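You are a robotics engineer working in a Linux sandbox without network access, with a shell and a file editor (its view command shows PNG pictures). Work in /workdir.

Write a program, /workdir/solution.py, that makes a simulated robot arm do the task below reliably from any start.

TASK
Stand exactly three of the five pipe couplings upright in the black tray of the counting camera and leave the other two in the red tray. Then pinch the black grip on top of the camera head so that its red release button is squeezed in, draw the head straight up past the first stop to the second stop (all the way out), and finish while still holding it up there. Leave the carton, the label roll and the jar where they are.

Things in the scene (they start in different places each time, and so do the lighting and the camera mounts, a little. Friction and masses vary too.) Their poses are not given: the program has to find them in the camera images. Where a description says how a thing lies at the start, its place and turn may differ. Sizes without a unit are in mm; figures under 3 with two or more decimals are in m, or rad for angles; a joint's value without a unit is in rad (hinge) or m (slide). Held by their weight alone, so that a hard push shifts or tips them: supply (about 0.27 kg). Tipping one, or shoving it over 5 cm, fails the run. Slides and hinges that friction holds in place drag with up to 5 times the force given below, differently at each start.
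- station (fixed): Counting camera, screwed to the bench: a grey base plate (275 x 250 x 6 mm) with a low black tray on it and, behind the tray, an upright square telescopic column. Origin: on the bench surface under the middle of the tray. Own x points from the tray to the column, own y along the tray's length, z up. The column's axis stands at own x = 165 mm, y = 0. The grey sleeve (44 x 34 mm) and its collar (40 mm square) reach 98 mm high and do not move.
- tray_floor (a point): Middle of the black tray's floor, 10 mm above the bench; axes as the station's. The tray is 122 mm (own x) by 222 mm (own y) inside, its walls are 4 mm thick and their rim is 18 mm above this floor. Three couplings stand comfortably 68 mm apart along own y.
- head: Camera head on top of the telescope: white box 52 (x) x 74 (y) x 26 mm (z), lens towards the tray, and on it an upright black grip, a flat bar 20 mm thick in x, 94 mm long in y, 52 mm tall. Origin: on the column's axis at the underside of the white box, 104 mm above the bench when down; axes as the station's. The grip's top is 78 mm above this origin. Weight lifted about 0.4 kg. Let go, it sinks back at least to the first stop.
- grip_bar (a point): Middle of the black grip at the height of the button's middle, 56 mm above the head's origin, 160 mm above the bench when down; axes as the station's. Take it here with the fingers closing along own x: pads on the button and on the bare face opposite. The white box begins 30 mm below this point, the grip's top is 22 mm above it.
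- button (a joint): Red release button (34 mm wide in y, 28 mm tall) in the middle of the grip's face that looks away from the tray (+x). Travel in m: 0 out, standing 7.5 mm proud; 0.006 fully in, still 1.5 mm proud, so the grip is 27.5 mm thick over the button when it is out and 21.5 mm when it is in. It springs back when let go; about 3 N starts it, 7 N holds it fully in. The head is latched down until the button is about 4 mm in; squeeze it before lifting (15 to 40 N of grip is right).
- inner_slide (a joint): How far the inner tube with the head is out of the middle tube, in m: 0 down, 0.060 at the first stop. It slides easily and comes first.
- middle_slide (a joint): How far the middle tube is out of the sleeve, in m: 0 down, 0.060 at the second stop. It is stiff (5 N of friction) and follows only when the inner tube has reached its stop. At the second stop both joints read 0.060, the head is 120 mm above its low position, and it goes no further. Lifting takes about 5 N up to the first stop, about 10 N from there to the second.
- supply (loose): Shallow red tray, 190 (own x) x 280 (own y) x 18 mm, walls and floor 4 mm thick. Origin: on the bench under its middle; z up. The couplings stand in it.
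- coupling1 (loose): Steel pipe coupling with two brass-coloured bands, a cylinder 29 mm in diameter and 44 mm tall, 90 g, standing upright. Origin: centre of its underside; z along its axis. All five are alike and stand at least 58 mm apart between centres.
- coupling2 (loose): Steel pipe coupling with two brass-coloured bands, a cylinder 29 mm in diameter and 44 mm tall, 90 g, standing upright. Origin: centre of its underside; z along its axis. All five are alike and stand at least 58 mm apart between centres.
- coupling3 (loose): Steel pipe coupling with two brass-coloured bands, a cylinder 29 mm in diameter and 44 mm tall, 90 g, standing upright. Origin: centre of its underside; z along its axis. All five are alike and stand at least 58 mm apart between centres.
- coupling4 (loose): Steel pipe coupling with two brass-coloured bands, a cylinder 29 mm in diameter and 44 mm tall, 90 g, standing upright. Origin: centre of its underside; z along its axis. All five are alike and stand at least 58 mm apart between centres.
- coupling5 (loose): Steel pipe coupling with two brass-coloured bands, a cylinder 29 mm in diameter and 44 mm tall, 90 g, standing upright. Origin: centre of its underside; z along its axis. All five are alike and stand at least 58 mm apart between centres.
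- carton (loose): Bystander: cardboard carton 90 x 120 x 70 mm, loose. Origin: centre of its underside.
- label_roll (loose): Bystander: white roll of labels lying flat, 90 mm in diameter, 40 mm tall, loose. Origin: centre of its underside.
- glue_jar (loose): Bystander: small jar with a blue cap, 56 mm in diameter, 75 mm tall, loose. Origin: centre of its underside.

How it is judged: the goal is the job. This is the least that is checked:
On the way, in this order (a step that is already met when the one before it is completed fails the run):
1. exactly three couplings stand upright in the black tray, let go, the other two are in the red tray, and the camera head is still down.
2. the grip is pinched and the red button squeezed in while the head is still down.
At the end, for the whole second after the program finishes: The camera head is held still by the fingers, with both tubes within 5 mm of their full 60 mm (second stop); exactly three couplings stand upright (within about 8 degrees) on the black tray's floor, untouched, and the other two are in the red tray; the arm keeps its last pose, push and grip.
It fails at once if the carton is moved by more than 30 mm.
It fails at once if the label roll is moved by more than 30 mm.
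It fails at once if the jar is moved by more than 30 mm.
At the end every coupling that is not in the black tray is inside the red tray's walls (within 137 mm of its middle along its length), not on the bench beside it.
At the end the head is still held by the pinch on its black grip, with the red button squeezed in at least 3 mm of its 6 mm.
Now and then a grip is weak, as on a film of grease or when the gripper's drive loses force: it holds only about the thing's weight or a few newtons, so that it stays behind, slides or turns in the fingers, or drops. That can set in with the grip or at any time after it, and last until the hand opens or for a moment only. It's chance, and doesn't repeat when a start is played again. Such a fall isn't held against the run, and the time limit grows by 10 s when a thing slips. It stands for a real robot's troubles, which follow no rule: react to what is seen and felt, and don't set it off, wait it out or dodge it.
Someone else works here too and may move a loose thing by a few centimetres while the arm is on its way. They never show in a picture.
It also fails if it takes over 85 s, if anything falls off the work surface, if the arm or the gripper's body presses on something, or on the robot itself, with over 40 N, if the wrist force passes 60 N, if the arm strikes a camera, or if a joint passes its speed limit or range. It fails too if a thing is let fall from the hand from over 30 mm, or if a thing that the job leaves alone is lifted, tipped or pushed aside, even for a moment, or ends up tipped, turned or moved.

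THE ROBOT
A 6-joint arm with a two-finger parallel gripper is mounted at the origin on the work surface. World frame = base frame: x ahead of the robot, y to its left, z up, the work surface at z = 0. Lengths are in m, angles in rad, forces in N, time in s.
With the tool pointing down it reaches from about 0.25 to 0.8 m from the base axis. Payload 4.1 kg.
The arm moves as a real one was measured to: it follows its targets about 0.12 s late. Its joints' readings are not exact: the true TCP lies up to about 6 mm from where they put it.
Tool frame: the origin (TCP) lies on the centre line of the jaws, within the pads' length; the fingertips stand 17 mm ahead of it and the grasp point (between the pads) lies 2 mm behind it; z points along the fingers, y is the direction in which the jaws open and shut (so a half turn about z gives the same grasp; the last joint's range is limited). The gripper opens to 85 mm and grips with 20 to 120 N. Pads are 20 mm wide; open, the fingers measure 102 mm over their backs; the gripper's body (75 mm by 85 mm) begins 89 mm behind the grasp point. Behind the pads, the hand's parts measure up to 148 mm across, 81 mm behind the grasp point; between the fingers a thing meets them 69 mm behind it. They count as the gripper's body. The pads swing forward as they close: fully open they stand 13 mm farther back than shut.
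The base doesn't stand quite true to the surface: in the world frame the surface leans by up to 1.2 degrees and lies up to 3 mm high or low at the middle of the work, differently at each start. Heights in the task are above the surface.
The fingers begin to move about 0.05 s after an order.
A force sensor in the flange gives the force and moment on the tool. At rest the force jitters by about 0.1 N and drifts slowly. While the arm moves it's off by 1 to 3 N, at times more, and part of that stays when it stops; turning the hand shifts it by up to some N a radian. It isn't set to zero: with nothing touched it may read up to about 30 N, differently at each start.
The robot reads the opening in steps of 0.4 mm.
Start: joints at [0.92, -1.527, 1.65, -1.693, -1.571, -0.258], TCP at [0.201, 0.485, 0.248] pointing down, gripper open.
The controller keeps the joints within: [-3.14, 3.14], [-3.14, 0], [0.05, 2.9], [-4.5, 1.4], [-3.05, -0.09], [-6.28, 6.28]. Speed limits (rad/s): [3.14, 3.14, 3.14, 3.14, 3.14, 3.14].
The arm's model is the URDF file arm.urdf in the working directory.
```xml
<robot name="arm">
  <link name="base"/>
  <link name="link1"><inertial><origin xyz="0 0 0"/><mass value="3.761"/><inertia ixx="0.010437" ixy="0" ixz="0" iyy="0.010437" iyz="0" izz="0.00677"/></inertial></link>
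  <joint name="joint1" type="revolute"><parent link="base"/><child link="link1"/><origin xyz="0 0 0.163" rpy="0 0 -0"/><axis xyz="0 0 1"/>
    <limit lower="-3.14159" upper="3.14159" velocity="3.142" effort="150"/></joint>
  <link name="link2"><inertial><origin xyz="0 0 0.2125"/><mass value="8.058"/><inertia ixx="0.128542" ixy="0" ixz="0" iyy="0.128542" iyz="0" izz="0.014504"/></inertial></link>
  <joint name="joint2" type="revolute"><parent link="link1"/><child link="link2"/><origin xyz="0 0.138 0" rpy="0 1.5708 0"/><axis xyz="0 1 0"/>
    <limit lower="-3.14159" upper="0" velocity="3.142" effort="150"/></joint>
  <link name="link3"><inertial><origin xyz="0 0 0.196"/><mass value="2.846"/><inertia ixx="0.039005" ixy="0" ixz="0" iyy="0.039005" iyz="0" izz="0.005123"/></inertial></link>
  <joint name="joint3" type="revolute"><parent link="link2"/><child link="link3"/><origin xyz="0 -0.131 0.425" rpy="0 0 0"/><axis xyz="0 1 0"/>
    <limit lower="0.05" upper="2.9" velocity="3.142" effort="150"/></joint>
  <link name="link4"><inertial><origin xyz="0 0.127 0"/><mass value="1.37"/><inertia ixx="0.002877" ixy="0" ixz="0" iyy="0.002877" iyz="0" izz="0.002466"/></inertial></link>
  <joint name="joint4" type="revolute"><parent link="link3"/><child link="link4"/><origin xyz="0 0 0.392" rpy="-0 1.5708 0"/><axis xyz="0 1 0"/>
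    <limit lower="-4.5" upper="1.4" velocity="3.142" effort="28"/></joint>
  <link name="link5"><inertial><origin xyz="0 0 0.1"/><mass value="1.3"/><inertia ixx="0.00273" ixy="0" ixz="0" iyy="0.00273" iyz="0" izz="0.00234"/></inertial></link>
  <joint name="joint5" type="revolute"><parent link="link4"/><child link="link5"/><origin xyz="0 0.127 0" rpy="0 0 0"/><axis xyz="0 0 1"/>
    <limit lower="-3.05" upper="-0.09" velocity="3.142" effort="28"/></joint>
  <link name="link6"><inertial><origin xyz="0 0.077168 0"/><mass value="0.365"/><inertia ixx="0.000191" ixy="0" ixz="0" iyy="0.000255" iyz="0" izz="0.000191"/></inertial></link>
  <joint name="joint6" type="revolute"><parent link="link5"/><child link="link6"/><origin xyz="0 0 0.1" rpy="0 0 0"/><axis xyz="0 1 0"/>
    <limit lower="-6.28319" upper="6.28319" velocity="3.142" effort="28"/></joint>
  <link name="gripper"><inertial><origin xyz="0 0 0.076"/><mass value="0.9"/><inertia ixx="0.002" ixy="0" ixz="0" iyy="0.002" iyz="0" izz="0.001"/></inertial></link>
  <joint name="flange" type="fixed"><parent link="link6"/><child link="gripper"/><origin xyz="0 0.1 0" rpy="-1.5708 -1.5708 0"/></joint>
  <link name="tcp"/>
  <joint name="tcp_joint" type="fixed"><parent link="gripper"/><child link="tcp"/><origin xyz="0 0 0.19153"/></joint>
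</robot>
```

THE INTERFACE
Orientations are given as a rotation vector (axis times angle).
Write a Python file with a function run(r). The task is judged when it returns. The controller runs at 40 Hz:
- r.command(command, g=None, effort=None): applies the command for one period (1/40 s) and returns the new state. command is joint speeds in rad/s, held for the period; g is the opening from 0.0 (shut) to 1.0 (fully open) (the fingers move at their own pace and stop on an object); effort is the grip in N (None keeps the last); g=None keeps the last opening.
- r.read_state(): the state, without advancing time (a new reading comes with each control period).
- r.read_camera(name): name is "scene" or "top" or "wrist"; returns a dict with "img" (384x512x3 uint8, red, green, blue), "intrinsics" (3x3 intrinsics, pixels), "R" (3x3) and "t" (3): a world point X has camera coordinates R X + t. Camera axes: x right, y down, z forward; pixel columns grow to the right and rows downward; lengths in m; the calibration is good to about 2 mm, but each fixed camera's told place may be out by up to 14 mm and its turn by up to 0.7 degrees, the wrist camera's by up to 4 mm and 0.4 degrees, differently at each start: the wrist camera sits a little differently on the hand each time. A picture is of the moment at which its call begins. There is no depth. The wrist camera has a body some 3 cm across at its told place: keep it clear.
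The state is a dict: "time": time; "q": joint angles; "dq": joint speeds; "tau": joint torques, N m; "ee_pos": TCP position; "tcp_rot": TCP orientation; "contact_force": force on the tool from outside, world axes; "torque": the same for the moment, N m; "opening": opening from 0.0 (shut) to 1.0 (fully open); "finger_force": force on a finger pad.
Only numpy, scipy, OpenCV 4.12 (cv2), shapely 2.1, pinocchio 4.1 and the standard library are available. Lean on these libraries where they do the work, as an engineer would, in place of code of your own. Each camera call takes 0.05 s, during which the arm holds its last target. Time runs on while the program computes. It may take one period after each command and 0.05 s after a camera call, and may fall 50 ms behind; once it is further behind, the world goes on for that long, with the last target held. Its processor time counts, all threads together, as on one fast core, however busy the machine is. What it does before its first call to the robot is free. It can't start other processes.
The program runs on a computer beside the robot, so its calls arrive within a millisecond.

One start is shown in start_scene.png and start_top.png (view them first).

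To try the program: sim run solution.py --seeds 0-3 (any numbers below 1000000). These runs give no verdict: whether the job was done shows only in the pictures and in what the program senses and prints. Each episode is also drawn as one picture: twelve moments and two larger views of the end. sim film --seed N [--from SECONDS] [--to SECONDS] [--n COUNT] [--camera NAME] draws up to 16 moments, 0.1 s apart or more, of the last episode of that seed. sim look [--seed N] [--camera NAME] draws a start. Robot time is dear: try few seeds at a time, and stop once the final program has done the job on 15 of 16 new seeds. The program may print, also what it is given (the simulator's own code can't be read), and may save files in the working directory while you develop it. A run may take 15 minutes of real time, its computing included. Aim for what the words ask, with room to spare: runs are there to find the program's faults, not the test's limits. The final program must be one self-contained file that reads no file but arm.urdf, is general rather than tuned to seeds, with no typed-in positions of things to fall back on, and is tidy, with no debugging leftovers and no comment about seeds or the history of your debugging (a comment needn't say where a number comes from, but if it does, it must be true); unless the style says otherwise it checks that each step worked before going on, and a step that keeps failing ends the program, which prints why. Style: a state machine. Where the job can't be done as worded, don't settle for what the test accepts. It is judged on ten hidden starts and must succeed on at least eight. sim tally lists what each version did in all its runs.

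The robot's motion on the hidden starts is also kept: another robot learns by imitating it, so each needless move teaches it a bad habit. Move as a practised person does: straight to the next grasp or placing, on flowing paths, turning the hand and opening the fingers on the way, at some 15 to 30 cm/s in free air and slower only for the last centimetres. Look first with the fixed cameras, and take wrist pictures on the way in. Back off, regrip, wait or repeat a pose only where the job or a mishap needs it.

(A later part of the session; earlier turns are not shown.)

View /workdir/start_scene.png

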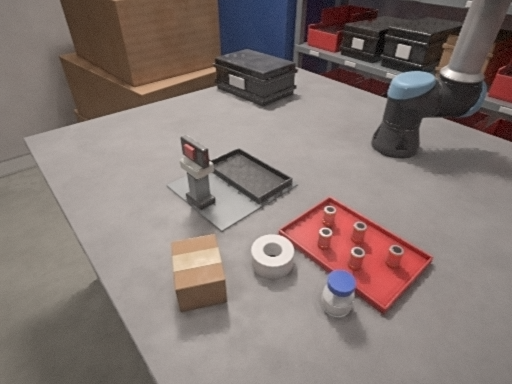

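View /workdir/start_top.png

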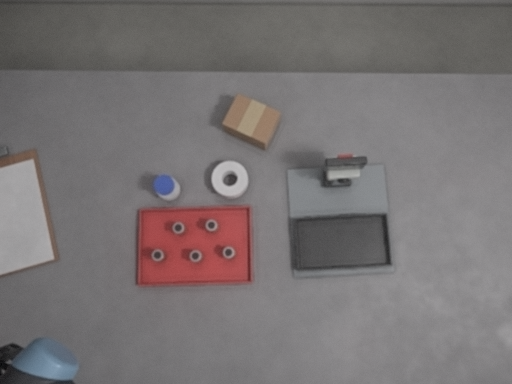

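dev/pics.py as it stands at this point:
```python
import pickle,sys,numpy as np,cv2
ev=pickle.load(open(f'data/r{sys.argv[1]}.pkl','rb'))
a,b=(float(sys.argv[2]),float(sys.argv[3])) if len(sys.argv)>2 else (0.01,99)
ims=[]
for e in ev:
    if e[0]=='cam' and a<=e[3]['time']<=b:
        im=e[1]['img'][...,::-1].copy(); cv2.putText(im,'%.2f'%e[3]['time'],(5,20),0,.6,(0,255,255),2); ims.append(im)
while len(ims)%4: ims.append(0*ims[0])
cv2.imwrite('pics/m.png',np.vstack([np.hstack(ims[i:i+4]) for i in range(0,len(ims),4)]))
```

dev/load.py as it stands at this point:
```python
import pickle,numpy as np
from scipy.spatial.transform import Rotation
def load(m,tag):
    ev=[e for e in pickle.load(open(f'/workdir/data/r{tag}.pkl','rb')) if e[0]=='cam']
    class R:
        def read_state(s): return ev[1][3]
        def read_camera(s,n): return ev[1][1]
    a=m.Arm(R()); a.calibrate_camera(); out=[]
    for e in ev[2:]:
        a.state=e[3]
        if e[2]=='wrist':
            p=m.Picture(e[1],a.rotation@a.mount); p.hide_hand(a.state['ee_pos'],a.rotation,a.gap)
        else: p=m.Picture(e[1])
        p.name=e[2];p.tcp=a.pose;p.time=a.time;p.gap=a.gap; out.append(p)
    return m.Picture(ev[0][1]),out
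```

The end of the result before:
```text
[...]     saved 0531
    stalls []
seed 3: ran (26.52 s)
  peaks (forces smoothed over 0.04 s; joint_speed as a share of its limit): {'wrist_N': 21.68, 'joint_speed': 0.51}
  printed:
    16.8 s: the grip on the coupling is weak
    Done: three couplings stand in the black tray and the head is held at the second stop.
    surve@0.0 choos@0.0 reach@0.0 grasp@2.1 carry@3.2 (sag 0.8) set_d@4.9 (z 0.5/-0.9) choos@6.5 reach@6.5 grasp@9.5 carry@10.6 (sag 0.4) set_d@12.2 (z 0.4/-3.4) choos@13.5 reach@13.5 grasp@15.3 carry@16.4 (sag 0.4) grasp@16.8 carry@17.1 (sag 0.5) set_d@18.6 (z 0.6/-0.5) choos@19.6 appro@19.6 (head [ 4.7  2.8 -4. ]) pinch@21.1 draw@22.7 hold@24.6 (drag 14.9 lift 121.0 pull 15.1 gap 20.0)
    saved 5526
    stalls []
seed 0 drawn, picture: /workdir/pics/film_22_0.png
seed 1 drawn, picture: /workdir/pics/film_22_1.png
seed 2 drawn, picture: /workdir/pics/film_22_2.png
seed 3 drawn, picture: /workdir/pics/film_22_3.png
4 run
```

View /workdir/pics/film_22_3.png

```bash
cd /workdir; cat > dev/plot.py <<'E'
import pickle,sys,numpy as np,cv2
rows=[]
for tag in sys.argv[1:]:
    ev=pickle.load(open(f'data/r{tag}.pkl','rb')); S=[e[1] for e in ev if e[0]=='cmd']
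    t=np.array([s['time'] for s in S]); P=np.array([s['ee_pos'] for s in S]); v=np.r_[0,np.linalg.norm(np.diff(P,axis=0),axis=1)/np.diff(t)]
    F=np.array([s['contact_force'] for s in S]); F-=F[0]; g=np.array([s['opening'] for s in S])
    im=np.full((380,1900,3),255,np.uint8); k=1480/t[-1]
    for y in range(0,4): cv2.line(im,(0,360-y*100),(1480,360-y*100),(220,220,220))
    for x in range(0,int(t[-1])+1): cv2.putText(im,str(x),(int(x*k),376),0,.4,(0,0,0))
    for y,c in ((v*1000,(0,0,200)),(P[:,2]*1000,(200,0,0)),(g*85,(0,150,0)),(np.linalg.norm(F,axis=1)*4,(0,0,0))): cv2.polylines(im,[np.c_[t*k,360-y].astype(np.int32)],False,c,1,cv2.LINE_AA)
    for e in ev:
        if e[0]=='cam': cv2.circle(im,(int(e[3]['time']*k),10),3,(0,140,255),-1)
    cv2.polylines(im,[np.c_[1730-P[:,1]*480,440-P[:,0]*480].astype(np.int32)],False,(0,0,0),1,cv2.LINE_AA)
    rows.append(im)
cv2.imwrite('pics/p.png',np.vstack(rows))
E
python3 dev/plot.py 0913 9214 0531 5526; python3 dev/pics.py 5526 0.01 12
```

View /workdir/pics/p.png

View /workdir/pics/m.png

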